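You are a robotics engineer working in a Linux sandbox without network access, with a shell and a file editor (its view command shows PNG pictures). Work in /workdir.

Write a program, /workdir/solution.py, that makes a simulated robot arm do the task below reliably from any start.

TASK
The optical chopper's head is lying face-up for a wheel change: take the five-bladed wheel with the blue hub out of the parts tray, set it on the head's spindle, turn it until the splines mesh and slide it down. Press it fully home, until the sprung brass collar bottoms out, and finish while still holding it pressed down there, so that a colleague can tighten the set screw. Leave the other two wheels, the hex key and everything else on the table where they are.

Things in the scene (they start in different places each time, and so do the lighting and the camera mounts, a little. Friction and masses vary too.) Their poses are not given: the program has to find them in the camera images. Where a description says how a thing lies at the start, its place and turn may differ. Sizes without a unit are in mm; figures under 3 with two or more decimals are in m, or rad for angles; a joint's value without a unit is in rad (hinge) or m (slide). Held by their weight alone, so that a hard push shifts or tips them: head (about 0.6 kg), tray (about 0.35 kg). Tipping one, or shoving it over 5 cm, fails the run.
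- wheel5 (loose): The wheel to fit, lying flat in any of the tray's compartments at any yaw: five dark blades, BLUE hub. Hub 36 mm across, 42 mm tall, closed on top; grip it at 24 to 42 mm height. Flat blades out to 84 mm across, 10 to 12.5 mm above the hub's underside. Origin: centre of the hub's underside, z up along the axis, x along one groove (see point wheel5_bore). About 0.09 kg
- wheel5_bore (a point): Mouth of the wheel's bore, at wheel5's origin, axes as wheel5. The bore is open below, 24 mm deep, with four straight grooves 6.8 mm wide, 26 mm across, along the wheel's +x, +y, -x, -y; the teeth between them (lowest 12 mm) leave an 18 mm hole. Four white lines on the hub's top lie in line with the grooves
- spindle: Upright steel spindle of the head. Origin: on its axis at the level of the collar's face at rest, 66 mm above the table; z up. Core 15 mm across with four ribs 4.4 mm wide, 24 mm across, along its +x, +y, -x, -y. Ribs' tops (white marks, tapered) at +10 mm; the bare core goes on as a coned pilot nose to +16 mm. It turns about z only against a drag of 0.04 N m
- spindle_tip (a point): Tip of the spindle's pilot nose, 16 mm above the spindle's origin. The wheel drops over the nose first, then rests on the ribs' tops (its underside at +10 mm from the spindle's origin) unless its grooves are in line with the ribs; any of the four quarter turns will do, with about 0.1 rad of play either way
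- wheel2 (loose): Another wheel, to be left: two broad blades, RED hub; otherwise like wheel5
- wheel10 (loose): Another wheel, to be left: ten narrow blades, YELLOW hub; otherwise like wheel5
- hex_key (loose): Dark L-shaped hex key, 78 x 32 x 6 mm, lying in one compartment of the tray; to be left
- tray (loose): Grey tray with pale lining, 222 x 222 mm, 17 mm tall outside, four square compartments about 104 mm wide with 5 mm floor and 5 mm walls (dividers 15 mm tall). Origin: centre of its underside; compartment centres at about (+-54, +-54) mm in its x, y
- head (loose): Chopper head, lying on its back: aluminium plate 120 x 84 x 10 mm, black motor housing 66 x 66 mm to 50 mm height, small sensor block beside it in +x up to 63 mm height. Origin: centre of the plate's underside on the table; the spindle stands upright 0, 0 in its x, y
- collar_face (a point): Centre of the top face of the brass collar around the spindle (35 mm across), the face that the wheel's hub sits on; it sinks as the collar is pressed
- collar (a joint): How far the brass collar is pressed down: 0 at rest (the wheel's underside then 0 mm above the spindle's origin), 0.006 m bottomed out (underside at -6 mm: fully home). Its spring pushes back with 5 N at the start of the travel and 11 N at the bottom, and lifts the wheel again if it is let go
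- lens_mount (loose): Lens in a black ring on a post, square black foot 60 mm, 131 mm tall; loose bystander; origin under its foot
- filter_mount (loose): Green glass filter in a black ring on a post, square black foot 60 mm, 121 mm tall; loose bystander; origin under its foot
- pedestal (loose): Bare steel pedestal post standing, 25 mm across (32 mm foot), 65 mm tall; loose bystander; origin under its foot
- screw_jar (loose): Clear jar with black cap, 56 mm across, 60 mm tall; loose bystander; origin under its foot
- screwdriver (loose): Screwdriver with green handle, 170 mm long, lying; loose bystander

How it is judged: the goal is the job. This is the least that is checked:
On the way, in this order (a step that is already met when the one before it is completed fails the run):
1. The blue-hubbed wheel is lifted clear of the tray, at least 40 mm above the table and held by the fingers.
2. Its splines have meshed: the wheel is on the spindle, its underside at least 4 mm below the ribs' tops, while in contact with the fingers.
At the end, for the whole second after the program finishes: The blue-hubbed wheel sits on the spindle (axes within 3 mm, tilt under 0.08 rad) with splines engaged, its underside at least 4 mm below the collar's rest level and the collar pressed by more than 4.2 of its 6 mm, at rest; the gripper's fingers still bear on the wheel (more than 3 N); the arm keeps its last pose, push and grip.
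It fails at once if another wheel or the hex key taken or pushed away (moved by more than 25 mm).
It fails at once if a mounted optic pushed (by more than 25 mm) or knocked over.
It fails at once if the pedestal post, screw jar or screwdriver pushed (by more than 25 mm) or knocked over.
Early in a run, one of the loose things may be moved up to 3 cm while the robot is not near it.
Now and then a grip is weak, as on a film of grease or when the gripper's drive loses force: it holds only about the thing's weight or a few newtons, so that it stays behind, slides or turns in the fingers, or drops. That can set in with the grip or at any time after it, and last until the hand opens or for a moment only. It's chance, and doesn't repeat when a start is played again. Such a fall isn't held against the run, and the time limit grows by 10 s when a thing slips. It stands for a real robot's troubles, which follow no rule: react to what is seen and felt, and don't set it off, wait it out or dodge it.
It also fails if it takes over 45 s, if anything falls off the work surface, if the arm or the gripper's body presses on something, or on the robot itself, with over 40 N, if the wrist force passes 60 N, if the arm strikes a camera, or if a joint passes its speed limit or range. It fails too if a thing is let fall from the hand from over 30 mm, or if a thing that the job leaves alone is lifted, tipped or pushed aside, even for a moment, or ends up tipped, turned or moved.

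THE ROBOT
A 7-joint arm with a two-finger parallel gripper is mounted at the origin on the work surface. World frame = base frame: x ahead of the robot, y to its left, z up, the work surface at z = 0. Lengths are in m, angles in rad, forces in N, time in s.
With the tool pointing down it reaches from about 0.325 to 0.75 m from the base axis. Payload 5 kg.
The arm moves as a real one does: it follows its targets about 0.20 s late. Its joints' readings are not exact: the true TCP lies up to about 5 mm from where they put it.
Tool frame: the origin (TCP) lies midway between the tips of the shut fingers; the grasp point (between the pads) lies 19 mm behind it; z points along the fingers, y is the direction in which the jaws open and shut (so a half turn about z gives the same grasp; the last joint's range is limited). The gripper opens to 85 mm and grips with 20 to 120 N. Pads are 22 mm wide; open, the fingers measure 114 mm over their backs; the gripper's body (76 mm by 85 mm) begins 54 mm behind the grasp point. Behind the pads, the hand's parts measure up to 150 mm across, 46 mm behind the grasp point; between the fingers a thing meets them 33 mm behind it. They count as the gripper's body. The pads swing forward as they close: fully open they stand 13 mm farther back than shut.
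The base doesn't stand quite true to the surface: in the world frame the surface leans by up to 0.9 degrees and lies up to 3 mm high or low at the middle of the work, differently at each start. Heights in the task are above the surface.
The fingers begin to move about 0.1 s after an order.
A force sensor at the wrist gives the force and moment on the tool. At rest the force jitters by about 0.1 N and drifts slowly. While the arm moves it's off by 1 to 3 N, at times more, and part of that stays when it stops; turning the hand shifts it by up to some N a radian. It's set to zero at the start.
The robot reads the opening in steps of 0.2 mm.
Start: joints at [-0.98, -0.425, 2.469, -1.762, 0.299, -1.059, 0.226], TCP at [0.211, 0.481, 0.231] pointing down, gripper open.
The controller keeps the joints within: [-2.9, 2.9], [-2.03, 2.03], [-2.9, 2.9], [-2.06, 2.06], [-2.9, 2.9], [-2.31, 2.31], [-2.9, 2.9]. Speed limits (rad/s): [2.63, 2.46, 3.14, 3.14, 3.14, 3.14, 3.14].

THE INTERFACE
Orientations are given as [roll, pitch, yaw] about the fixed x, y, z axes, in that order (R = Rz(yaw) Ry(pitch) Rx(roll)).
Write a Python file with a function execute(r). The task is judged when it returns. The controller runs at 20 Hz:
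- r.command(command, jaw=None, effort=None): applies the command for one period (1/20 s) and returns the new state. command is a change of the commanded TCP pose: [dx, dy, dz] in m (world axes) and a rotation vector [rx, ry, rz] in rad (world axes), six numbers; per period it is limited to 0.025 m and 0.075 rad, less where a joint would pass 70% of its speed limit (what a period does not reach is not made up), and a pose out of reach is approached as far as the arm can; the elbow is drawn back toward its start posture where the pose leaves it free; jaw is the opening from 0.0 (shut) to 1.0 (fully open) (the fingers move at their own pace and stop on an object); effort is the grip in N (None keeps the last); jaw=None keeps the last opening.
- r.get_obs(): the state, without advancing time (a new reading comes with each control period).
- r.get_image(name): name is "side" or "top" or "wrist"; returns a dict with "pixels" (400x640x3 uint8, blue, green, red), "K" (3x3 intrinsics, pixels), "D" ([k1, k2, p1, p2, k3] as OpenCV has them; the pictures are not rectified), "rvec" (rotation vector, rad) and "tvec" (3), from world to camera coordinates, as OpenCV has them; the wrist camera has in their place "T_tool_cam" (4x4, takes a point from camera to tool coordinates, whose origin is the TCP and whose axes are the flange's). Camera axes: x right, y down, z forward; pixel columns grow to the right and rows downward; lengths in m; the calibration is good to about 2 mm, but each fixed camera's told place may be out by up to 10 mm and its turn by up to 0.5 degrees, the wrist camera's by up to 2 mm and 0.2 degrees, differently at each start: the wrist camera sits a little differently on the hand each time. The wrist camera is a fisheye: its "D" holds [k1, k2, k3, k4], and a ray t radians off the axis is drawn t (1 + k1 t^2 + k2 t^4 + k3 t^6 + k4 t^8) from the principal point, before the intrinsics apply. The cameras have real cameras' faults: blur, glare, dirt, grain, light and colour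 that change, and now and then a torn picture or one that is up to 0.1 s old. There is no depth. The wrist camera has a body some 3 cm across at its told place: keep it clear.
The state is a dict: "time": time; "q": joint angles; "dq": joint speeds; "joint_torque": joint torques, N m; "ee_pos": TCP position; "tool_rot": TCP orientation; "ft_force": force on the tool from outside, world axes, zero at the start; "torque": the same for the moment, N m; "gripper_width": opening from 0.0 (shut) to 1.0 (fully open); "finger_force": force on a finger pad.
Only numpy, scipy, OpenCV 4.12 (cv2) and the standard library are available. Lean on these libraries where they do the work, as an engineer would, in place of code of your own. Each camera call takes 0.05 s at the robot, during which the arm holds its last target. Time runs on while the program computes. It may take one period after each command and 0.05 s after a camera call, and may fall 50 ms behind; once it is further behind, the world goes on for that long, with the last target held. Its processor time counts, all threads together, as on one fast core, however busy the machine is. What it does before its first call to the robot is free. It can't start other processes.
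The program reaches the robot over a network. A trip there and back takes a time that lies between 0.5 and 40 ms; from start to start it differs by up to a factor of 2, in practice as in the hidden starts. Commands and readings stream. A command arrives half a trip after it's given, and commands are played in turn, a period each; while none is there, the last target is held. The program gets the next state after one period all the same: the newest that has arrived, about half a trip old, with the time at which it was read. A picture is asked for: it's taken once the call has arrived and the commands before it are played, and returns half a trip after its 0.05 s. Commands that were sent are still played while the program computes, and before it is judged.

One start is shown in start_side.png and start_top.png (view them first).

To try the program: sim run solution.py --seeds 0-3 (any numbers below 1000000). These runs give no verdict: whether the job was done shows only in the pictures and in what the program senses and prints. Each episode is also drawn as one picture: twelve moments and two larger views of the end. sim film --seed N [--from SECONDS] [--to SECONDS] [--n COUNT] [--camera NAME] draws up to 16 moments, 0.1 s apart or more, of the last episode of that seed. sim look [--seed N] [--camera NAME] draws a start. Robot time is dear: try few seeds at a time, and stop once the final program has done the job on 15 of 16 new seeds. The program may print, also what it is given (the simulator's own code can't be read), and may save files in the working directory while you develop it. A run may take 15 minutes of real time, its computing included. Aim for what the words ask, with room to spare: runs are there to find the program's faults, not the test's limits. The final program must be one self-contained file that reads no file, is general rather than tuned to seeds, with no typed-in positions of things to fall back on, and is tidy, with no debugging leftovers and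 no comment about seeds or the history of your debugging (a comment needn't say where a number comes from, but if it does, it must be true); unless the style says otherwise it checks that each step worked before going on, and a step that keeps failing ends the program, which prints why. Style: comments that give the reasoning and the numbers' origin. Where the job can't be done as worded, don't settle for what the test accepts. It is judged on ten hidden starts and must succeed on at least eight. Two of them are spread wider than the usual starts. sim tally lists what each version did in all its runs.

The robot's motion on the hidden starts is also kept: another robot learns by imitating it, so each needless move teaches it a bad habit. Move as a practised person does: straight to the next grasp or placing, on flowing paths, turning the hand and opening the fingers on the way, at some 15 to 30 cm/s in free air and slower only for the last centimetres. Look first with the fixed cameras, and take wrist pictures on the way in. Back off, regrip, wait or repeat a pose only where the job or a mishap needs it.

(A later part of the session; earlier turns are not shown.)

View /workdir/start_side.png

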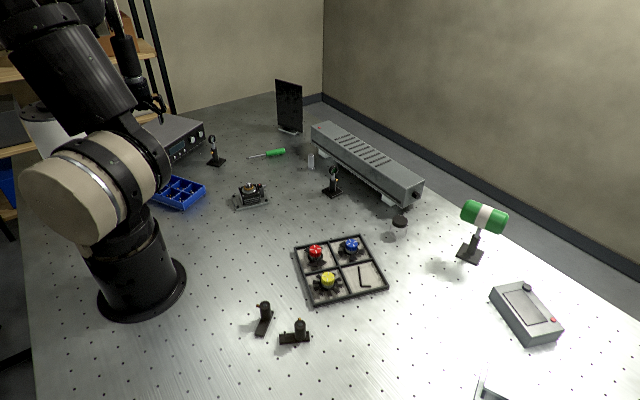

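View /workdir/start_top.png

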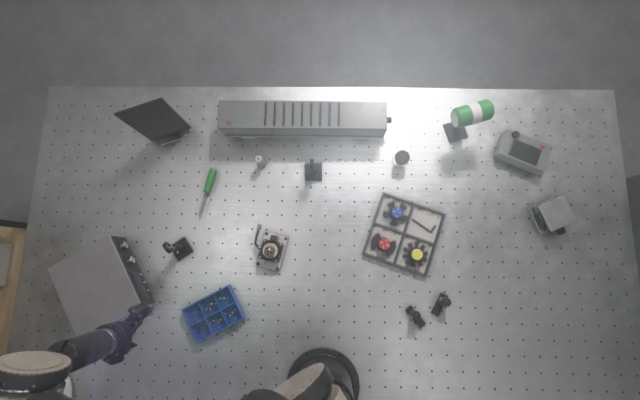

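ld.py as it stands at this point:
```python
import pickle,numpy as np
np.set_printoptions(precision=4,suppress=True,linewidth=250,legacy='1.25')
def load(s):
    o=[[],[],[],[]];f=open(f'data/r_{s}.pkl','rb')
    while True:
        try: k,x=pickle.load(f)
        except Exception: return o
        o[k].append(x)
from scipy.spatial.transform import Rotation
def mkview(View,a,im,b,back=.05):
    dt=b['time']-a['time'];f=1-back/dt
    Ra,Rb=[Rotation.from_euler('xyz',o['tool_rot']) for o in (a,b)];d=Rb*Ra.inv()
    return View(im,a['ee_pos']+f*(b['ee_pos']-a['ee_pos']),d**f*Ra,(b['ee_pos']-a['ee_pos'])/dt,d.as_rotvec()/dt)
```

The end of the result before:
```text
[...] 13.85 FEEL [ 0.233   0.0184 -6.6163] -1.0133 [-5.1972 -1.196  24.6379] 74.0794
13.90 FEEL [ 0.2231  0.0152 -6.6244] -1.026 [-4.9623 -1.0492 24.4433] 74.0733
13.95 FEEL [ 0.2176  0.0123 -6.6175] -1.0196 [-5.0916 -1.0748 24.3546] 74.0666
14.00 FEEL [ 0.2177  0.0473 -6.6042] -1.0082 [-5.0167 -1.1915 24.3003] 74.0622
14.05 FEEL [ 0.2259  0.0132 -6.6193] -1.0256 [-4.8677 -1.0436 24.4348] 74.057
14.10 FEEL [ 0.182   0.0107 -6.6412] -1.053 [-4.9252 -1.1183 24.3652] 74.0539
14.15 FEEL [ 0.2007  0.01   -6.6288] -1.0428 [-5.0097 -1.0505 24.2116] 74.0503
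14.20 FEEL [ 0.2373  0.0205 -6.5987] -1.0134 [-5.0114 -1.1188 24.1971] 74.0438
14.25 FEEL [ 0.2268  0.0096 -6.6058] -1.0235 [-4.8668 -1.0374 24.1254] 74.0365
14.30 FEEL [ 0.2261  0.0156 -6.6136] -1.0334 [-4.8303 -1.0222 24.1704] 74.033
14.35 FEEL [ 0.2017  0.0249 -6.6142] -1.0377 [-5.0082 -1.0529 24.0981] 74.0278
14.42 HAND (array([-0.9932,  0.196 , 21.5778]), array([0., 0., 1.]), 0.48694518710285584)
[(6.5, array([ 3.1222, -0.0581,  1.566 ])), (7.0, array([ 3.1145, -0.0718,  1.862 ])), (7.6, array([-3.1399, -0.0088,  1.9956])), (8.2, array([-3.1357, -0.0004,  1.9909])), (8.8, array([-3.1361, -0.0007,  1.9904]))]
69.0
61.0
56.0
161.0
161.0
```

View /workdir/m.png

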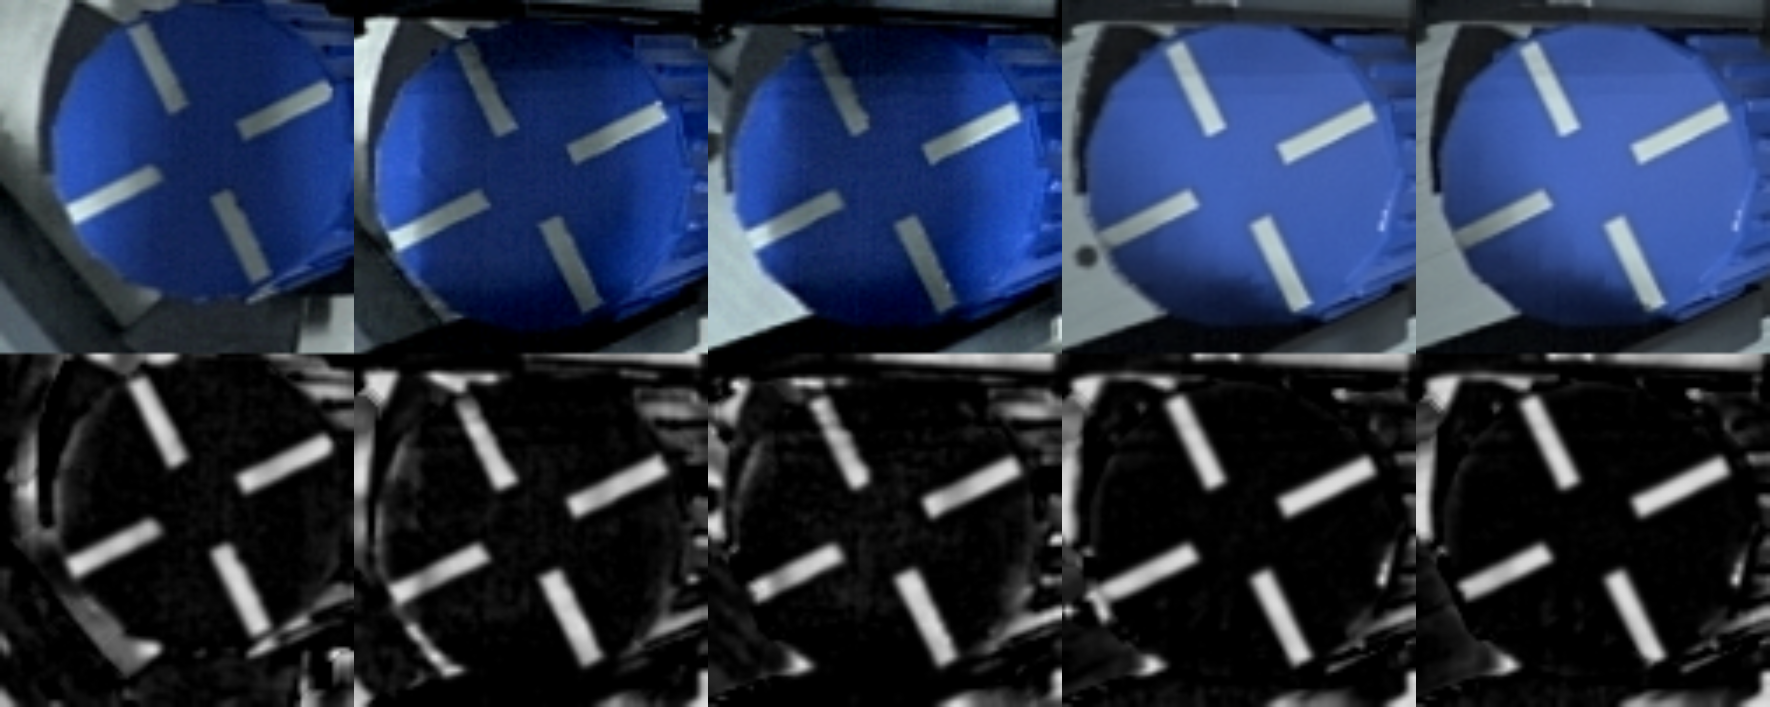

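```bash
cd /workdir; cat > kin.py <<'E'
from ld import *
AX=[np.eye(3)[2 if i%2==0 else 1]*s for i,s in enumerate((1,1,1,-1,1,-1,1))]
OFF=np.array([[0,.0553,.1813],[0,.0553,.2106],[0,-.0478,.2106],[0,-.0478,.1701],[0,-.0346,.1701],[0,-.0346,.1865],[0,0,.1865]])
import cv2
def fk(q):
    p=np.array([0,0,.1813]);R=np.eye(3);P=[];Z=[]
    # the fit splits each length evenly between the two frames that share it
    for i in range(7):
        P.append(p.copy());Z.append(R@AX[i]);R=R@cv2.Rodrigues(AX[i]*q[i])[0];p=p+R@OFF[i]
    Z=np.array(Z);return p,R@np.diag([-1.,-1,1]),np.vstack([np.cross(Z,p-np.array(P)).T,Z.T])
if __name__=='__main__':
    L,S,I,T=load(1)
    for (c,j,e,o),t in list(zip(S,T))[90:230:3]:
        p,R,J=fk(o['q']);n=np.linalg.svd(J)[2][-1];s=np.linalg.svd(np.delete(J,3,1))[1][-1]
        print('%.2f'%o['time'],(np.array(c)*1e3).round(1),o['ee_pos'],o['q'].round(3),(t[2]*1e3).round(1),round(n[3]*np.sign(n[1]),3),round(s,4))
E
python3 kin.py
```

```text
5.55 [-3.3  8.  10.9  1.2 -1.4 30.1] [ 0.5614 -0.1318  0.099 ] [-2.623 -0.723  2.721 -1.679  0.389 -0.811 -0.958] [-0.5 -0.3 -0.5  0.2  1.5 -1. ] -0.023 0.0053
5.70 [-5.3 11.9  3.5  1.6 -0.9 33.6] [ 0.5554 -0.1195  0.1321] [-2.58  -0.643  2.703 -1.7    0.354 -0.861 -0.978] [ 0.5 -0.2  0.   1.2 -1.1 -2.2] -0.012 0.0027
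5.85 [-5.5 12.6 -0.1  2.2 -1.5 37. ] [ 0.5445 -0.0924  0.1569] [-2.502 -0.558  2.69  -1.75   0.32  -0.882 -0.992] [ 0.8 -0.7  0.3  1.6 -2.5 -4.2] -0.001 0.0002
6.00 [-5.6 12.3 -0.3  2.1 -1.6 38.3] [ 0.5295 -0.0559  0.1666] [-2.411 -0.486  2.693 -1.822  0.293 -0.867 -1.002] [ 1.4 -0.8  0.9  2.9 -4.4 -5.8] 0.008 0.0019
6.15 [-5.6 12.2 -0.2  2.4 -2.  38.4] [ 0.5126 -0.0186  0.1671] [-2.323 -0.429  2.71  -1.897  0.267 -0.837 -1.008] [ 1.9 -0.6  1.8  4.2 -5.3 -6.3] 0.018 0.0041
6.30 [-5.2 11.3 -0.1  2.6 -2.4 37.6] [0.4955 0.018  0.166 ] [-2.239 -0.377  2.736 -1.964  0.239 -0.806 -1.009] [ 2.  -0.5  2.1  4.4 -4.6 -6.8] 0.029 0.0068
6.45 [-4.9 10.3 -0.   2.5 -2.2 35.7] [0.4791 0.0541 0.1656] [-2.166 -0.327  2.776 -2.021  0.206 -0.778 -1.   ] [ 2.1 -0.5  2.3  4.4 -3.6 -6.8] 0.046 0.0106
6.60 [-4.5  8.8 -0.1  2.1 -2.1 31.3] [0.4643 0.0897 0.1663] [-2.139 -0.287  2.861 -2.051  0.165 -0.764 -0.984] [ 2.1  0.1  2.4  4.4 -2.8 -5.6] 0.073 0.0171
6.75 [-4.7  8.1 -0.5  1.3 -2.1 28.2] [0.4555 0.1162 0.168 ] [-2.1   -0.271  2.889 -2.059  0.155 -0.761 -1.005] [ 3.1  0.6  3.2  6.3 -1.1 -4.8] 0.082 0.0194
6.98 [-1.2  4.6 -2.1 -8.3 -0.7 21. ] [0.4411 0.1583 0.1672] [-2.011 -0.271  2.896 -2.061  0.157 -0.759 -1.054] [ 6.4  0.2  4.1  5.7  2.4 -6.8] 0.083 0.0197
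7.21 [ -2.    5.1  -5.9 -12.    0.6  14.3] [0.4315 0.1845 0.1611] [-1.949 -0.291  2.897 -2.06   0.154 -0.752 -1.086] [10.2  1.1  5.1  3.7  7.  -6. ] 0.077 0.0184
7.36 [-1.4  2.2 -6.9 -7.2  0.1 -0.8] [0.4273 0.1946 0.1515] [-1.921 -0.322  2.899 -2.057  0.151 -0.743 -1.093] [12.4  1.8  5.4  1.7 11.1 -5.8] 0.068 0.0162
7.58 [-0.1 -0.3 -3.  -1.2 -0.5 -0.7] [0.4237 0.2034 0.1334] [-1.891 -0.379  2.899 -2.056  0.148 -0.719 -1.082] [13.7  2.1  5.2 -1.  14.  -4.8] 0.051 0.0122
7.82 [-0.3 -0.3 -1.6  0.2 -0.5 -0.6] [0.4232 0.2053 0.1192] [-1.885 -0.417  2.899 -2.061  0.16  -0.685 -1.085] [14.7  2.7  5.  -3.1 15.7 -2.7] 0.036 0.0087
8.05 [-0.  -0.6 -0.1  0.5 -0.5 -0.3] [0.4242 0.2055 0.1119] [-1.889 -0.438  2.899 -2.062  0.172 -0.665 -1.096] [15.6  3.4  5.2 -4.1 17.3 -1.5] 0.027 0.0066
8.28 [-0.4 -0.3 -0.1  0.2 -0.6 -0.1] [0.4247 0.2051 0.1098] [-1.891 -0.443  2.899 -2.062  0.175 -0.659 -1.1  ] [16.9  4.2  5.6 -4.7 19.1 -1. ] 0.025 0.006
8.50 [-0.4 -0.3 -0.1  0.  -0.5 -0.1] [0.425  0.2052 0.1097] [-1.892 -0.444  2.899 -2.062  0.176 -0.658 -1.101] [18.1  5.1  5.8 -4.9 20.7 -0.7] 0.025 0.0059
8.73 [-0.4 -0.3 -0.   0.2 -0.6 -0.1] [0.425  0.2048 0.1094] [-1.892 -0.445  2.899 -2.062  0.176 -0.657 -1.101] [19.4  5.8  6.  -5.3 22.3 -0.4] 0.024 0.0059
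8.96 [-0.4 -0.2 -0.   0.2 -0.6 -0.1] [0.425  0.2048 0.1094] [-1.892 -0.445  2.899 -2.063  0.176 -0.657 -1.101] [20.6  6.5  6.1 -5.8 24.  -0.1] 0.024 0.0059
9.18 [-0.4 -0.2 -0.   0.2 -0.6  0. ] [0.425  0.2048 0.1094] [-1.892 -0.445  2.899 -2.062  0.176 -0.657 -1.1  ] [21.8  7.1  6.1 -6.3 25.7 -0.2] 0.024 0.0059
9.41 [-0.4 -0.2 -0.1  0.2 -0.6 -0. ] [0.4251 0.2047 0.1099] [-1.892 -0.443  2.899 -2.063  0.175 -0.659 -1.1  ] [23.   7.7  6.2 -6.8 27.3 -0.3] 0.025 0.006
9.64 [-0.5 -0.2 -0.1  0.2 -0.6 -0. ] [0.4251 0.2047 0.1101] [-1.892 -0.443  2.899 -2.062  0.175 -0.659 -1.1  ] [24.3  8.4  6.5 -7.2 28.9 -0.2] 0.025 0.0061
9.87 [-0.4 -0.2 -0.1  0.2 -0.6 -0. ] [0.4251 0.2046 0.1101] [-1.892 -0.443  2.899 -2.063  0.175 -0.659 -1.1  ] [25.6  8.9  6.7 -7.7 30.4 -0.2] 0.025 0.0061
10.09 [-0.4 -0.2 -0.1  0.2 -0.6 -0. ] [0.4251 0.2047 0.1101] [-1.892 -0.443  2.899 -2.062  0.175 -0.659 -1.1  ] [26.8  9.5  6.9 -8.1 32.  -0.1] 0.025 0.0061
10.32 [-0.4 -0.2 -0.1  0.2 -0.5 -0. ] [0.4251 0.2047 0.1101] [-1.892 -0.443  2.899 -2.062  0.175 -0.659 -1.1  ] [28.1 10.1  7.2 -8.6 33.5 -0.1] 0.025 0.0061
10.55 [-0.5 -0.2 -0.1  0.2 -0.6 -0. ] [0.4251 0.2047 0.1101] [-1.892 -0.443  2.899 -2.062  0.175 -0.659 -1.1  ] [29.3 10.7  7.4 -9.  35.1 -0.1] 0.025 0.0061
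10.78 [-0.4 -0.2 -0.1  0.2 -0.5 -0. ] [0.4251 0.2047 0.1101] [-1.892 -0.443  2.899 -2.062  0.175 -0.659 -1.1  ] [30.6 11.3  7.6 -9.5 36.6 -0. ] 0.025 0.0061
11.00 [-0.5 -0.2 -0.1  0.2 -0.6 -0. ] [0.4251 0.2046 0.1101] [-1.892 -0.443  2.899 -2.062  0.175 -0.659 -1.099] [31.9 11.9  7.8 -9.9 38.2 -0. ] 0.025 0.0061
11.15 [-0.4 -0.2  4.7  0.1 -0.5  0. ] [0.425  0.2046 0.1102] [-1.892 -0.442  2.899 -2.062  0.174 -0.66  -1.099] [ 33.1  12.4   8.  -10.3  39.6  -0. ] 0.025 0.0061
11.30 [-0.3  0.   8.1  0.6 -0.6  0.2] [0.4239 0.2022 0.1147] [-1.889 -0.43   2.896 -2.063  0.167 -0.676 -1.091] [ 34.   12.6   8.1 -11.4  41.3  -0.4] 0.031 0.0074
11.45 [ 2.1 -4.6  4.7  0.8 -0.6  0.2] [0.4232 0.2017 0.1321] [-1.871 -0.387  2.879 -2.058  0.151 -0.722 -1.077] [ 34.5  12.    7.7 -14.   43.3  -1. ] 0.046 0.011
11.60 [ 2.1 -5.7  0.7 -0.7  0.1 -0.5] [0.4255 0.2008 0.154 ] [-1.861 -0.332  2.861 -2.047  0.135 -0.772 -1.076] [ 35.   12.4   7.8 -13.6  43.7  -0.3] 0.064 0.0152
11.75 [ 1.7 -5.  -0.3 -1.4  0.4 -0.6] [0.4314 0.1882 0.1646] [-1.88  -0.306  2.85  -2.042  0.127 -0.799 -1.099] [35.4 14.3  8.7 -9.6 42.7  1.7] 0.072 0.0171
11.90 [ 1.2 -3.3  0.   0.  -0.   0.4] [0.4372 0.1685 0.1641] [-1.915 -0.31   2.845 -2.041  0.124 -0.808 -1.128] [35.7 14.9  8.9 -8.  42.3  1.6] 0.072 0.017
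12.05 [ 0.8 -2.   0.3  0.9 -0.4  0.6] [0.4415 0.1539 0.1628] [-1.942 -0.315  2.843 -2.041  0.123 -0.811 -1.156] [ 35.8  14.1   8.3 -10.3  43.2  -0.1] 0.07 0.0166
12.20 [ 0.5 -1.2  0.1  0.5 -0.2  0.2] [0.4448 0.146  0.1639] [-1.96  -0.312  2.841 -2.04   0.123 -0.811 -1.178] [ 35.8  13.6   7.7 -12.4  44.1  -1.1] 0.071 0.0167
12.35 [ 0.1 -0.4 -0.1 -0.1  0.1 -0.1] [0.4472 0.1413 0.1657] [-1.972 -0.307  2.84  -2.04   0.123 -0.811 -1.194] [ 35.9  13.7   7.8 -12.7  44.1  -0.9] 0.072 0.017
12.50 [ -1.6   4.4  -0.1   0.5   0.4 -16.5] [0.4482 0.1386 0.1662] [-1.978 -0.305  2.84  -2.04   0.124 -0.811 -1.2  ] [ 36.   14.    8.2 -12.2  43.6  -0.5] 0.072 0.017
12.73 [-3.3  7.5 -0.6 -1.1 -0.2 16.6] [0.4445 0.1496 0.1659] [-1.952 -0.306  2.836 -2.041  0.128 -0.81  -1.132] [ 36.2  13.8   8.5 -11.4  43.5  -1.4] 0.071 0.0167
12.97 [-2.8  5.9 -7.9 -0.   0.1 -7.1] [0.4331 0.1797 0.1631] [-1.887 -0.309  2.841 -2.047  0.129 -0.797 -1.053] [ 36.6  13.5   8.7 -10.3  43.4  -0.4] 0.07 0.0164
13.12 [-0.7  1.2 -7.5 -0.2  0.1 -5.8] [0.4258 0.195  0.1548] [-1.865 -0.325  2.86  -2.055  0.13  -0.773 -1.025] [36.9 13.7  9.1 -8.5 43.   0.7] 0.066 0.0156
13.34 [ 0.  -0.  -2.9  0.4 -0.5  1.6] [0.4219 0.2015 0.1337] [-1.879 -0.377  2.895 -2.062  0.137 -0.725 -1.03 ] [36.9 14.1  9.2 -8.6 43.5  1.5] 0.053 0.0126
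13.57 [-0.3 -0.1 -1.3  0.5 -0.6  3. ] [0.4234 0.2035 0.1191] [-1.885 -0.418  2.898 -2.063  0.158 -0.686 -1.052] [ 37.6  13.7   9.  -10.8  45.1  -0.4] 0.036 0.0086
13.80 [-0.2 -0.4 -0.1  0.3 -0.5 -1.3] [0.4243 0.2059 0.1125] [-1.888 -0.436  2.899 -2.063  0.171 -0.665 -1.074] [ 38.5  14.    9.1 -12.1  46.6  -0.7] 0.028 0.0067
14.03 [-0.5 -0.4 -0.1 -0.  -0.5 -0.1] [0.4247 0.206  0.1108] [-1.89  -0.44   2.899 -2.063  0.175 -0.659 -1.08 ] [ 39.8  15.1   9.7 -12.   48.1  -0.7] 0.026 0.0062
14.26 [-0.4 -0.3 -0.1 -0.  -0.5 -0.1] [0.4249 0.2057 0.1104] [-1.891 -0.442  2.899 -2.063  0.175 -0.658 -1.082] [ 41.1  16.1  10.  -11.8  49.5  -0.5] 0.025 0.0061
14.48 [-0.4 -0.3 -0.   0.2 -0.6 -0. ] [0.4249 0.2052 0.1099] [-1.891 -0.443  2.899 -2.063  0.175 -0.658 -1.082] [ 42.3  16.9  10.2 -12.   50.9  -0.3] 0.025 0.006
```

```bash
cd /workdir; cat > ik.py <<'E'
from kin import *
Q0=np.array([-0.98,-0.425,2.469,-1.762,0.299,-1.059,0.226]);LIM=np.array([2.9,2.03,2.9,2.06,2.9,2.31,2.9])
def ikstep(q,c,k=.02,it=4,lam=.02):
    p,R,J=fk(q);pt=p+c[:3];Rt=cv2.Rodrigues(np.array(c[3:],float))[0]@R;q1=q.copy()
    for i in range(it):
        if i: p,R,J=fk(q1)
        e=np.r_[pt-p,Rotation.from_matrix(Rt@R.T).as_rotvec()];Ji=J.T@np.linalg.inv(J@J.T+lam**2*np.eye(6));d=Ji@e
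        if i==0: d=d+k*(np.eye(7)-np.linalg.pinv(J)@J)@(Q0-q1)
        elif abs(e).max()<1e-5: break
        q1=np.clip(q1+d,-LIM,LIM)
    s=(abs(q1-q)/(.035*np.array([2.63,2.46]+[3.14]*5))).max()
    return q+(q1-q)/max(s,1)
if __name__=='__main__':
    runs=[]
    for s in (1,2): runs.append([(np.array(c),o) for c,j,e,o in load(s)[1][:170]])
    for k in (57126,317648):
        L=pickle.load(open(f'data/e_{k}.pkl','rb'))[0];C=np.diff([L[0][0]]+[c for c,o in L],axis=0)
        runs.append([(np.r_[d[:3],0,0,d[3]],o) for d,(c,o) in zip(C,L)])
    def ev(*a):
        r=[]
        for run in runs:
            q=Q0.copy();Q=[]
            for c,o in run: q=ikstep(q,c,*a);Q.append(q)
            r.append(np.sqrt(((np.array(Q)[:-4]-[o['q'] for c,o in run[4:]])**2).mean()))
        print(a,np.array(r))
    for k in (.01,.02,.03,.05): ev(k,10,.02)
    for it in (3,6,20,30,50): ev(.02,it,.02)
E
python3 ik.py
```

```text
(0.01, 10, 0.02) [0.0337 0.017  0.0978 0.3794]
(0.02, 10, 0.02) [0.0343 0.0205 0.1013 0.3788]
(0.03, 10, 0.02) [0.0351 0.0224 0.1047 0.379 ]
(0.05, 10, 0.02) [0.0396 0.0244 0.1104 0.3801]
(0.02, 3, 0.02) [0.0341 0.0205 0.1212 0.3937]
(0.02, 6, 0.02) [0.0342 0.0205 0.1119 0.3873]
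(0.02, 20, 0.02) [0.0348 0.0205 0.0819 0.3584]
(0.02, 30, 0.02) [0.0352 0.0205 0.0696 0.3402]
(0.02, 50, 0.02) [0.0361 0.0205 0.0561 0.3102]
```

```bash
cd /workdir; cat > ik2.py <<'E'
from ik import *
O=[[o for c,j,e,o in load(s)[1]] for s in (1,2)]+[[o for c,o in pickle.load(open(f'data/e_{k}.pkl','rb'))[0]] for k in (57126,317648)]
X=[];Y=[];Q_=[]
for run in O:
    Q=np.array([o['q'] for o in run]);N=[np.linalg.svd(fk(q)[2])[2][-1] for q in (Q[1:]+Q[:-1])/2];N=np.array([n*np.sign(n[2]) for n in N])
    y=(np.diff(Q,axis=0)*N).sum(1)
    for i in range(8,len(y)-12,6):
        if (abs(Q[i-6:i+12])<LIM-.05).all(): X.append((N*(Q0-Q[1:]))[i:i+6].mean(0));Y.append(y[i:i+6].mean());Q_.append((Q[i],N[i]))
X=np.array(X);Y=np.array(Y);w=np.linalg.lstsq(X,Y,rcond=None)[0];print(w,Y.std(),(X@w-Y).std())
for x,y,q in list(zip(X,Y,Q_))[::3]: print(q[0].round(2),q[1].round(2),round(x.sum(),3),round(y,4),round(x@w,4))
E
python3 ik2.py
```

```text
[-0.0034 -0.0897  0.0151  0.3338  0.0934  0.0202 -0.0024] 0.004222011534523787 0.0012754837853286834
[-1.02 -0.42  2.47 -1.8   0.3  -1.03  0.19] [-0.34  0.24  0.65 -0.01 -0.42  0.03  0.47] 0.001 0.0003 -0.0002
[-1.45 -0.41  2.51 -1.96  0.32 -0.87 -0.16] [-0.32  0.24  0.61 -0.03 -0.44  0.04  0.52] 0.025 -0.001 -0.0013
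[-2.07 -0.51  2.58 -1.9   0.36 -0.84 -0.56] [-0.31  0.23  0.59 -0.03 -0.49  0.05  0.52] 0.044 -0.0007 -0.0012
[-2.63 -0.77  2.7  -1.67  0.42 -0.8  -0.88] [-0.27  0.2   0.54 -0.03 -0.58  0.08  0.51] 0.153 -0.0005 -0.0006
[-2.67 -0.87  2.77 -1.67  0.46 -0.69 -0.91] [-0.24  0.18  0.48 -0.04 -0.62  0.1   0.53] 0.202 -0.0001 0.0
[-1.02 -0.42  2.47 -1.8   0.3  -1.03  0.18] [-0.34  0.24  0.65 -0.01 -0.42  0.03  0.47] 0.001 0.0002 -0.0002
[-1.45 -0.41  2.49 -1.95  0.32 -0.88 -0.15] [-0.32  0.24  0.61 -0.03 -0.44  0.04  0.51] 0.022 -0.0007 -0.0011
[-2.   -0.48  2.55 -1.92  0.36 -0.84 -0.48] [-0.3   0.24  0.59 -0.03 -0.48  0.05  0.52] 0.045 -0.0004 -0.0009
[-2.61 -0.64  2.62 -1.69  0.38 -0.91 -0.82] [-0.29  0.22  0.59 -0.02 -0.52  0.07  0.49] 0.048 -0.0003 -0.0008
[-2.82 -0.88  2.75 -1.66  0.47 -0.7  -0.95] [-0.24  0.19  0.48 -0.05 -0.62  0.11  0.53] 0.222 -0.0005 0.0012
[-2.78 -0.79  2.69 -1.66  0.44 -0.8  -0.93] [-0.26  0.21  0.54 -0.03 -0.57  0.09  0.51] 0.1 0.0003 0.0001
[-2.32 -0.61  2.55 -1.71  0.4  -0.94 -0.59] [-0.28  0.24  0.6  -0.03 -0.51  0.08  0.49] 0.065 0.0014 0.001
[-2.02 -0.74  2.57 -1.48  0.44 -1.05 -0.23] [-0.25  0.24  0.61 -0.02 -0.54  0.09  0.45] 0.033 0.0033 0.0022
[-1.99 -0.92  2.61 -1.31  0.49 -1.04  0.03] [-0.22  0.23  0.59 -0.03 -0.59  0.1   0.43] -0.003 0.003 0.0034
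[-2.   -0.93  2.65 -1.32  0.46 -1.01  0.04] [-0.23  0.22  0.59 -0.03 -0.6   0.1   0.43] -0.053 0.0018 0.0021
[-2.01 -0.93  2.67 -1.32  0.45 -0.99  0.05] [-0.23  0.21  0.58 -0.03 -0.6   0.09  0.43] -0.081 0.0011 0.0013
[-2.02 -0.94  2.68 -1.33  0.44 -0.98  0.05] [-0.24  0.21  0.58 -0.03 -0.61  0.09  0.44] -0.1 0.0008 0.0009
[-2.02 -0.94  2.69 -1.33  0.44 -0.98  0.06] [-0.24  0.2   0.58 -0.02 -0.6   0.08  0.44] -0.115 0.0006 0.0004
[-2.02 -0.94  2.7  -1.33  0.43 -0.98  0.06] [-0.24  0.2   0.58 -0.02 -0.6   0.08  0.44] -0.127 0.0005 0.0001
[-2.03 -0.93  2.7  -1.33  0.43 -0.97  0.07] [-0.24  0.2   0.58 -0.02 -0.6   0.08  0.44] -0.137 0.0004 -0.0002
[-1.15 -0.46  2.44 -1.74  0.34 -1.06  0.21] [-0.3   0.27  0.64 -0.02 -0.44  0.05  0.48] -0.002 0.0016 0.0021
[-1.84 -0.77  2.48 -1.29  0.46 -1.23  0.27] [-0.22  0.26  0.64 -0.03 -0.54  0.1   0.41] -0.015 0.0036 0.0057
[-1.91 -0.79  2.54 -1.26  0.44 -1.22  0.33] [-0.23  0.24  0.65 -0.02 -0.55  0.09  0.41] -0.122 0.0035 0.003
[-1.85 -0.78  2.59 -1.46  0.44 -1.03  0.34] [-0.25  0.23  0.6  -0.02 -0.55  0.09  0.45] -0.187 0.0022 0.0019
[-1.96 -0.88  2.65 -1.33  0.44 -1.03  0.32] [-0.24  0.21  0.6  -0.02 -0.59  0.08  0.43] -0.208 0.001 0.0008
[-1.95 -0.77  2.62 -1.34  0.39 -1.15  0.33] [-0.27  0.22  0.64 -0.01 -0.54  0.06  0.42] -0.275 0.0006 -0.0011
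[-2.32 -0.43  2.57 -1.9   0.3  -0.89 -0.19] [-0.36  0.21  0.63 -0.01 -0.43  0.02  0.49] -0.342 -0.0017 -0.0008
[-1.47 -1.2   1.75 -1.98  1.28 -1.28 -0.53] [ 0.12  0.52  0.41 -0.06 -0.37  0.55  0.32] 1.484 0.0007 0.0003
[-1.58 -1.09  1.66 -1.93  1.14 -1.33 -0.58] [ 0.17  0.52  0.39 -0.08 -0.4   0.5   0.37] 1.518 0.0002 0.0027
[-2.15 -0.97  1.92 -1.74  0.98 -1.19 -0.82] [ 0.04  0.46  0.46 -0.08 -0.49  0.39  0.42] 1.308 0.0192 0.0143
[-2.38 -0.86  2.15 -1.61  0.79 -1.11 -0.73] [-0.07  0.39  0.52 -0.08 -0.54  0.27  0.45] 0.91 0.0109 0.0145
[-2.46 -0.89  2.38 -1.68  0.76 -0.9  -0.69] [-0.15  0.32  0.51 -0.06 -0.56  0.24  0.49] 0.594 0.0117 0.0115
```

```bash
cd /workdir; cat > ik3.py <<'E'
from ik import *
from scipy.optimize import least_squares
def frames(q):
    p=np.array([0,0,.1813]);R=np.eye(3);P=[];Z=[]
    for i in range(7):
        Z.append(R@AX[i]);R=R@cv2.Rodrigues(AX[i]*q[i])[0];p=p+R@OFF[i];P.append(p)
    return np.array([P[0],P[2],P[4],Z[1],Z[3],Z[5]])
def psi(F,x):
    S,E,W=[F[...,i,:]+x[i]*F[...,3+i,:] for i in range(3)]
    u=W-S;u/=np.linalg.norm(u,axis=-1,keepdims=True);h=np.cross(u,[0,0,1]);h/=np.linalg.norm(h,axis=-1,keepdims=True);v=np.cross(h,u)
    return np.arctan2(((E-S)*h).sum(-1),((E-S)*v).sum(-1))
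if __name__=='__main__':
  O=[[o for c,j,e,o in load(s)[1]] for s in (1,2)]+[[o for c,o in pickle.load(open(f'data/e_{k}.pkl','rb'))[0]] for k in (57126,317648)]
  F=[];G=[];Y=[]
  for run in O:
    Q=np.array([o['q'] for o in run]);N=[np.linalg.svd(fk(q)[2])[2][-1] for q in (Q[1:]+Q[:-1])/2];N=np.array([n*np.sign(n[2]) for n in N])
    y=(np.diff(Q,axis=0)*N).sum(1)
    for i in range(8,len(y)-12,6):
        if (abs(Q[i-6:i+12])<LIM-.05).all(): F.append(frames(Q[i+3]));G.append(frames(Q[i+3]+.01*N[i+3]));Y.append(y[i:i+6].mean())
  F,G,Y=map(np.array,(F,G,Y));F0=frames(Q0)
  for pw in (-1,0,1):
    f=lambda x:x[3]*(psi(F0,x)-psi(F,x))*np.sign(psi(G,x)-psi(F,x))*abs((psi(G,x)-psi(F,x))*100)**pw-Y
    s=least_squares(f,[0,0,0,.03],loss='cauchy',f_scale=.0005);print(pw,s.x,np.median(abs(s.fun)),s.fun.std())
  print(np.c_[psi(F,s.x)-psi(F0,s.x),Y,s.fun+Y,F[:,1,2],(G-F)[:,1,2]*100][::2])
E
python3 ik3.py
```

```text
-1 [-0.0893 -0.1558 -0.2733  0.0185] 0.00028685241604707774 0.006372927151446995
0 [-0.1768 -0.3746 -0.6194  0.0114] 0.000252586414899933 0.005275341479460763
1 [ 0.0256 -0.0813 -0.2171  0.0444] 0.0002980657843558508 0.00951516574602096
[[ 0.0136  0.0003 -0.0003  0.7609  0.0242]
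 [ 0.0297 -0.0007 -0.0005  0.7608  0.0243]
 [ 0.0272 -0.0007 -0.0005  0.7525  0.0276]
 [ 0.0183 -0.0007 -0.0004  0.7382  0.0312]
 [ 0.0108 -0.0007 -0.0002  0.6979  0.0377]
 [ 0.0375 -0.0001 -0.0009  0.6509  0.0402]
 [ 0.0398 -0.0001 -0.0009  0.647   0.0403]
 [ 0.0622 -0.0025 -0.0013  0.7249  0.0253]
 [ 0.0235 -0.0004 -0.0004  0.7622  0.0237]
 [ 0.0268 -0.0007 -0.0005  0.7594  0.0255]
 [ 0.0187 -0.0005 -0.0003  0.7508  0.0291]
 [ 0.0068 -0.0003 -0.0001  0.7357  0.033 ]
 [-0.0026 -0.0003  0.0001  0.7007  0.0386]
 [ 0.0217 -0.0014 -0.0005  0.6506  0.042 ]
 [ 0.0247 -0.     -0.0006  0.6425  0.0421]
 [-0.0094  0.0003  0.0002  0.6947  0.0408]
 [-0.0315  0.0009  0.0007  0.723   0.0393]
 [-0.0594  0.0016  0.0014  0.7132  0.0438]
 [-0.0867  0.0033  0.0024  0.6757  0.0489]
 [-0.1027  0.0035  0.0031  0.6373  0.0539]
 [-0.079   0.0025  0.0023  0.6352  0.0516]
 [-0.0612  0.0018  0.0018  0.6333  0.05  ]
 [-0.0482  0.0013  0.0014  0.6316  0.0488]
 [-0.0377  0.0009  0.0011  0.6282  0.048 ]
 [-0.0314  0.0008  0.0009  0.628   0.0474]
 [-0.0261  0.0006  0.0007  0.6284  0.0468]
 [-0.0217  0.0005  0.0006  0.6287  0.0463]
 [-0.018   0.0005  0.0005  0.629   0.0458]
 [-0.0148  0.0004  0.0004  0.6292  0.0455]
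 [-0.012   0.0003  0.0003  0.6294  0.0451]
 [-0.0614  0.0016  0.0014  0.7456  0.0375]
 [-0.1442  0.0046  0.0041  0.7034  0.0517]
 [-0.1491  0.0054  0.0046  0.6761  0.0522]
 [-0.1107  0.0035  0.0032  0.6797  0.05  ]
 [-0.0787  0.0029  0.0021  0.6805  0.0484]
 [-0.0591  0.0014  0.0016  0.6547  0.0482]
 [-0.0454  0.001   0.0013  0.6474  0.0469]
 [-0.0506  0.0006  0.0014  0.6742  0.0424]
 [-0.002  -0.0007  0.      0.7273  0.0328]
 [ 0.0569 -0.0017 -0.001   0.7555  0.0209]
 [-1.1317 -0.0002  0.0405  0.5536  0.1931]
 [-1.1384 -0.0008  0.0412  0.5875  0.184 ]
 [-1.0549  0.0002  0.0377  0.6047  0.1772]
 [-0.8761  0.0155  0.0315  0.6303  0.1539]
 [-0.6418  0.0137  0.0229  0.6504  0.1201]
 [-0.488   0.0109  0.0162  0.6694  0.1014]
 [-0.3633  0.0109  0.0112  0.6526  0.087 ]
 [-0.2749  0.008   0.008   0.6581  0.0754]]
```

```bash
cd /workdir; cat > ik4.py <<'E'
from ik3 import *
X=[-0.1768,-0.3746,-0.6194];P0=psi(frames(Q0),X);VM=.035*np.array([2.63,2.46]+[3.14]*5)
def step(q,c,lam=.01,it=4):
    p,R,J=fk(q);pt=p+c[:3];Rt=cv2.Rodrigues(np.array(c[3:],float))[0]@R;q1=q.copy()
    n=np.linalg.svd(J)[2][-1];a=psi(frames(q),X);n=n*np.sign(psi(frames(q+.01*n),X)-a)
    if abs(q[3])<2.0: q1=q1+n*np.clip(.0114*(P0-a),-.015,.015)
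    for i in range(it):
        p,R,J=fk(q1);e=np.r_[pt-p,Rotation.from_matrix(Rt@R.T).as_rotvec()]
        if abs(e).max()<2e-5: break
        free=np.ones(7,bool);d=np.zeros(7)
        for _ in range(3):
            Jf=J[:,free];d[free]=Jf.T@np.linalg.solve(Jf@Jf.T+lam**2*np.eye(6),e-J[:,~free]@d[~free])
            bad=abs(q1+d)>LIM+1e-9
            if not bad.any(): break
            free&=~bad;d[bad]=(np.clip(q1+d,-LIM,LIM)-q1)[bad]
        q1=np.clip(q1+d,-LIM,LIM)
    return q+(q1-q)/max((abs(q1-q)/VM).max(),1)
if __name__=='__main__':
    runs=[]
    for s in (1,2): runs.append([(np.array(c),o) for c,j,e,o in load(s)[1][:170]])
    for k in (57126,317648):
        L=pickle.load(open(f'data/e_{k}.pkl','rb'))[0];C=np.diff([L[0][0]]+[c for c,o in L],axis=0)
        runs.append([(np.r_[d[:3],0,0,d[3]],o) for d,(c,o) in zip(C,L)])
    for run in runs:
        q=Q0.copy();Q=[]
        for c,o in run: q=step(q,c);Q.append(q)
        A=np.array([o['q'] for c,o in run[4:]]);Q=np.array(Q)[:-4]
        print(Q[::7,2].round(2));print(A[::7,2].round(2));print(A[::7,3].round(2));print()
E
python3 ik4.py
```

```text
[2.47 2.47 2.49 2.51 2.53 2.56 2.59 2.62 2.69 2.75 2.77 2.77 2.75 2.69 2.72 2.78 2.9  2.9  2.9  2.9  2.9  2.9  2.9  2.9 ]
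[2.47 2.47 2.49 2.5  2.53 2.56 2.58 2.61 2.69 2.74 2.77 2.77 2.75 2.69 2.71 2.8  2.89 2.9  2.9  2.9  2.9  2.9  2.9  2.9 ]
[-1.77 -1.84 -1.91 -1.96 -1.96 -1.93 -1.87 -1.77 -1.67 -1.67 -1.67 -1.67 -1.67 -1.73 -1.9  -2.03 -2.06 -2.06 -2.06 -2.06 -2.06 -2.06 -2.06 -2.06]

[2.47 2.47 2.48 2.49 2.51 2.53 2.56 2.58 2.61 2.66 2.73 2.76 2.76 2.76 2.64 2.58 2.56 2.55 2.56 2.58 2.58 2.61 2.62 2.64]
[2.47 2.47 2.48 2.49 2.51 2.53 2.55 2.58 2.6  2.66 2.73 2.75 2.76 2.74 2.64 2.57 2.55 2.55 2.56 2.58 2.59 2.61 2.63 2.64]
[-1.77 -1.84 -1.91 -1.95 -1.96 -1.95 -1.91 -1.84 -1.75 -1.64 -1.66 -1.66 -1.66 -1.66 -1.66 -1.69 -1.71 -1.67 -1.57 -1.39 -1.3  -1.31 -1.31 -1.32]

[2.47 2.45 2.44 2.45 2.47 2.5  2.53 2.55 2.58 2.59 2.61 2.64 2.65 2.63 2.61 2.6  2.58 2.57 2.62 2.51 2.4  2.39 2.34 2.31 2.31 2.27]
[2.47 2.45 2.44 2.46 2.48 2.5  2.53 2.55 2.58 2.59 2.62 2.65 2.65 2.63 2.62 2.61 2.58 2.58 2.62 2.48 2.39 2.38 2.34 2.32 2.31 2.28]
[-1.76 -1.75 -1.68 -1.5  -1.29 -1.22 -1.22 -1.32 -1.45 -1.46 -1.41 -1.34 -1.33 -1.3  -1.27 -1.47 -1.79 -1.9  -1.83 -1.68 -1.64 -1.64 -1.66 -1.66 -1.66 -1.66]

[2.47 2.41 2.29 2.16 2.09 2.11 2.11 1.96 1.67 1.66 1.7  1.78 1.82 1.78 1.74 1.8  1.9  2.04 2.19 2.29 2.33 2.37 2.46 2.51 2.53 2.59]
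[2.47 2.41 2.28 2.12 2.08 2.08 2.08 1.97 1.71 1.67 1.71 1.77 1.77 1.7  1.63 1.65 1.72 1.81 1.95 2.06 2.13 2.19 2.31 2.38 2.42 2.49]
[-1.77 -1.85 -1.97 -2.04 -2.05 -2.05 -2.05 -2.06 -2.06 -2.06 -2.04 -2.   -1.99 -1.96 -1.92 -1.92 -1.91 -1.83 -1.72 -1.62 -1.61 -1.62 -1.66 -1.68 -1.68 -1.69]
```

```bash
cd /workdir; cat > ik5.py <<'E'
import os;os.environ['OMP_NUM_THREADS']=os.environ['OPENBLAS_NUM_THREADS']='1'
from ik4 import *
from multiprocessing import Pool
UP=np.array([0,0,1.]);QUARTER=np.pi/2
exec(open('part_motion.py').read())
def run(q,pts,yf,tail=8):
    T=timetable(pts);w=0
    for t in np.arange(.05,T[-1]+tail*.05,.05):
        p,R,_=fk(q);a=np.array([np.interp(t,T,c) for c in pts.T])
        q=step(q,np.r_[limited(a-p,.025),limited((pointing_down(yf(t/T[-1]))*Rotation.from_matrix(R).inv()).as_rotvec(),.075)]);e=np.linalg.norm(fk(q)[0]-a);w=max(w,e)
    return q,e,w
S=fk(Q0)[0]
HUBS=[(.42,-.1),(.38,-.3),(.55,-.13),(.55,-.3),(.7,-.08),(.68,-.25)]
HEADS=[(r*np.cos(a),r*np.sin(a)) for r in (.38,.43,.465) for a in (.2,.6)]
DS=[-1.6,-1.2,-.8,-.4,-.2,0,.2,.4,.6,.8]
def job(a):
    h,y=a;h=np.r_[h,.023];q,e,w=run(Q0,arch(S,h,.151,0,.04),lambda u:1.158+(y-1.158)*ease(u/.8),16);s=f'{h[:2]} y={y} e={e*1e3:.1f} w={w*1e3:.1f} q3={q[2]:.2f} '
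    for H in HEADS:
        s+=' '+''.join('.' if run(q,arch(h,np.r_[H,.083],.165,.02,.035),lambda u:y+d*ease(u/.75))[1]<.0004 else 'X' for d in DS)
    return s
if __name__=='__main__':
    print(DS)
    for s in Pool(4).map(job,[(h,y) for h in HUBS for y in (0,.5,1.,1.4)]): print(s)
E
time python3 ik5.py
```

```text
[-1.6, -1.2, -0.8, -0.4, -0.2, 0, 0.2, 0.4, 0.6, 0.8]
[ 0.42 -0.1 ] y=0 e=0.0 w=0.0 q3=1.41  XXXXXXXXXX XXXXXXXXXX .......... .......... .......... ..........
[ 0.42 -0.1 ] y=0.5 e=0.0 w=0.0 q3=1.41  XXXXXXXXXX XXXXXXXXXX .......... .......... .......... ..........
[ 0.42 -0.1 ] y=1.0 e=0.0 w=0.6 q3=1.41  XXXXXXXXXX XXXXXXXXXX .......... .......... .......... ..........
[ 0.42 -0.1 ] y=1.4 e=0.0 w=4.1 q3=1.41  XXXXXXXXXX XXXXXXXXXX .........X .......... .......... ..........
[ 0.38 -0.3 ] y=0 e=0.0 w=0.0 q3=2.62  XXXXXXXXXX XXXXXXXXXX .......... .......... .......... ..........
[ 0.38 -0.3 ] y=0.5 e=0.0 w=0.0 q3=2.62  XXXXXXXXXX XXXXXXXXXX .......... .......... .......... ..........
[ 0.38 -0.3 ] y=1.0 e=0.0 w=0.0 q3=2.62  XXXXXXXXXX XXXXXXXXXX .......... .......... .......... ..........
[ 0.38 -0.3 ] y=1.4 e=0.0 w=0.0 q3=2.62  XXXXXXXXXX XXXXXXXXXX .........X .......... .......... ..........
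[ 0.55 -0.13] y=0 e=0.0 w=0.0 q3=2.71  XXXXXXXXXX XXXXXXXXXX .......... .......... .......... ..........
[ 0.55 -0.13] y=0.5 e=0.0 w=0.0 q3=2.74  XXXXXXXXXX XXXXXXXXXX .........X .......... .......... ..........
[ 0.55 -0.13] y=1.0 e=0.0 w=0.0 q3=2.78  XXXXXXXXXX XXXXXXXXXX ........XX ........XX .......... ..........
[ 0.55 -0.13] y=1.4 e=0.0 w=0.0 q3=2.82  XXXXXXXXXX XXXXXXXXXX .......XXX .......XXX .......... ..........
[ 0.55 -0.3 ] y=0 e=0.0 w=0.0 q3=2.57  XXXXXXXXXX XXXXXXXXXX .......... .......... .......... ..........
[ 0.55 -0.3 ] y=0.5 e=0.0 w=0.0 q3=2.57  XXXXXXXXXX XXXXXXXXXX .......... .......... .......... ..........
[ 0.55 -0.3 ] y=1.0 e=0.0 w=0.0 q3=2.57  XXXXXXXXXX XXXXXXXXXX .......... .......... .......... ..........
[ 0.55 -0.3 ] y=1.4 e=0.0 w=0.0 q3=2.57  XXXXXXXXXX XXXXXXXXXX .........X .......... .......... ..........
[ 0.7  -0.08] y=0 e=0.0 w=0.0 q3=2.72  XXXXXXXXXX XXXXXXXXXX ........XX ........XX .......... ..........
[ 0.7  -0.08] y=0.5 e=0.0 w=0.0 q3=2.73  XXXXXXXXXX XXXXXXXXXX ........XX ........XX .......... ..........
[ 0.7  -0.08] y=1.0 e=0.0 w=0.0 q3=2.75  XXXXXXXXXX XXXXXXXXXX .......XXX ........XX .......... ..........
[ 0.7  -0.08] y=1.4 e=0.0 w=0.0 q3=2.78  XXXXXXXXXX XXXXXXXXXX .......XXX .......XXX .......... ..........
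[ 0.68 -0.25] y=0 e=0.0 w=0.0 q3=2.56  XXXXXXXXXX XXXXXXXXXX .......... .......... .......... ..........
[ 0.68 -0.25] y=0.5 e=0.0 w=0.0 q3=2.56  XXXXXXXXXX XXXXXXXXXX .......... .......... .......... ..........
[ 0.68 -0.25] y=1.0 e=0.0 w=0.0 q3=2.56  XXXXXXXXXX XXXXXXXXXX .......... .......... .......... ..........
[ 0.68 -0.25] y=1.4 e=0.0 w=0.0 q3=2.56  XXXXXXXXXX XXXXXXXXXX .........X .......... .......... ..........

real	1m15.191s
user	4m34.310s
sys	0m0.155s
```

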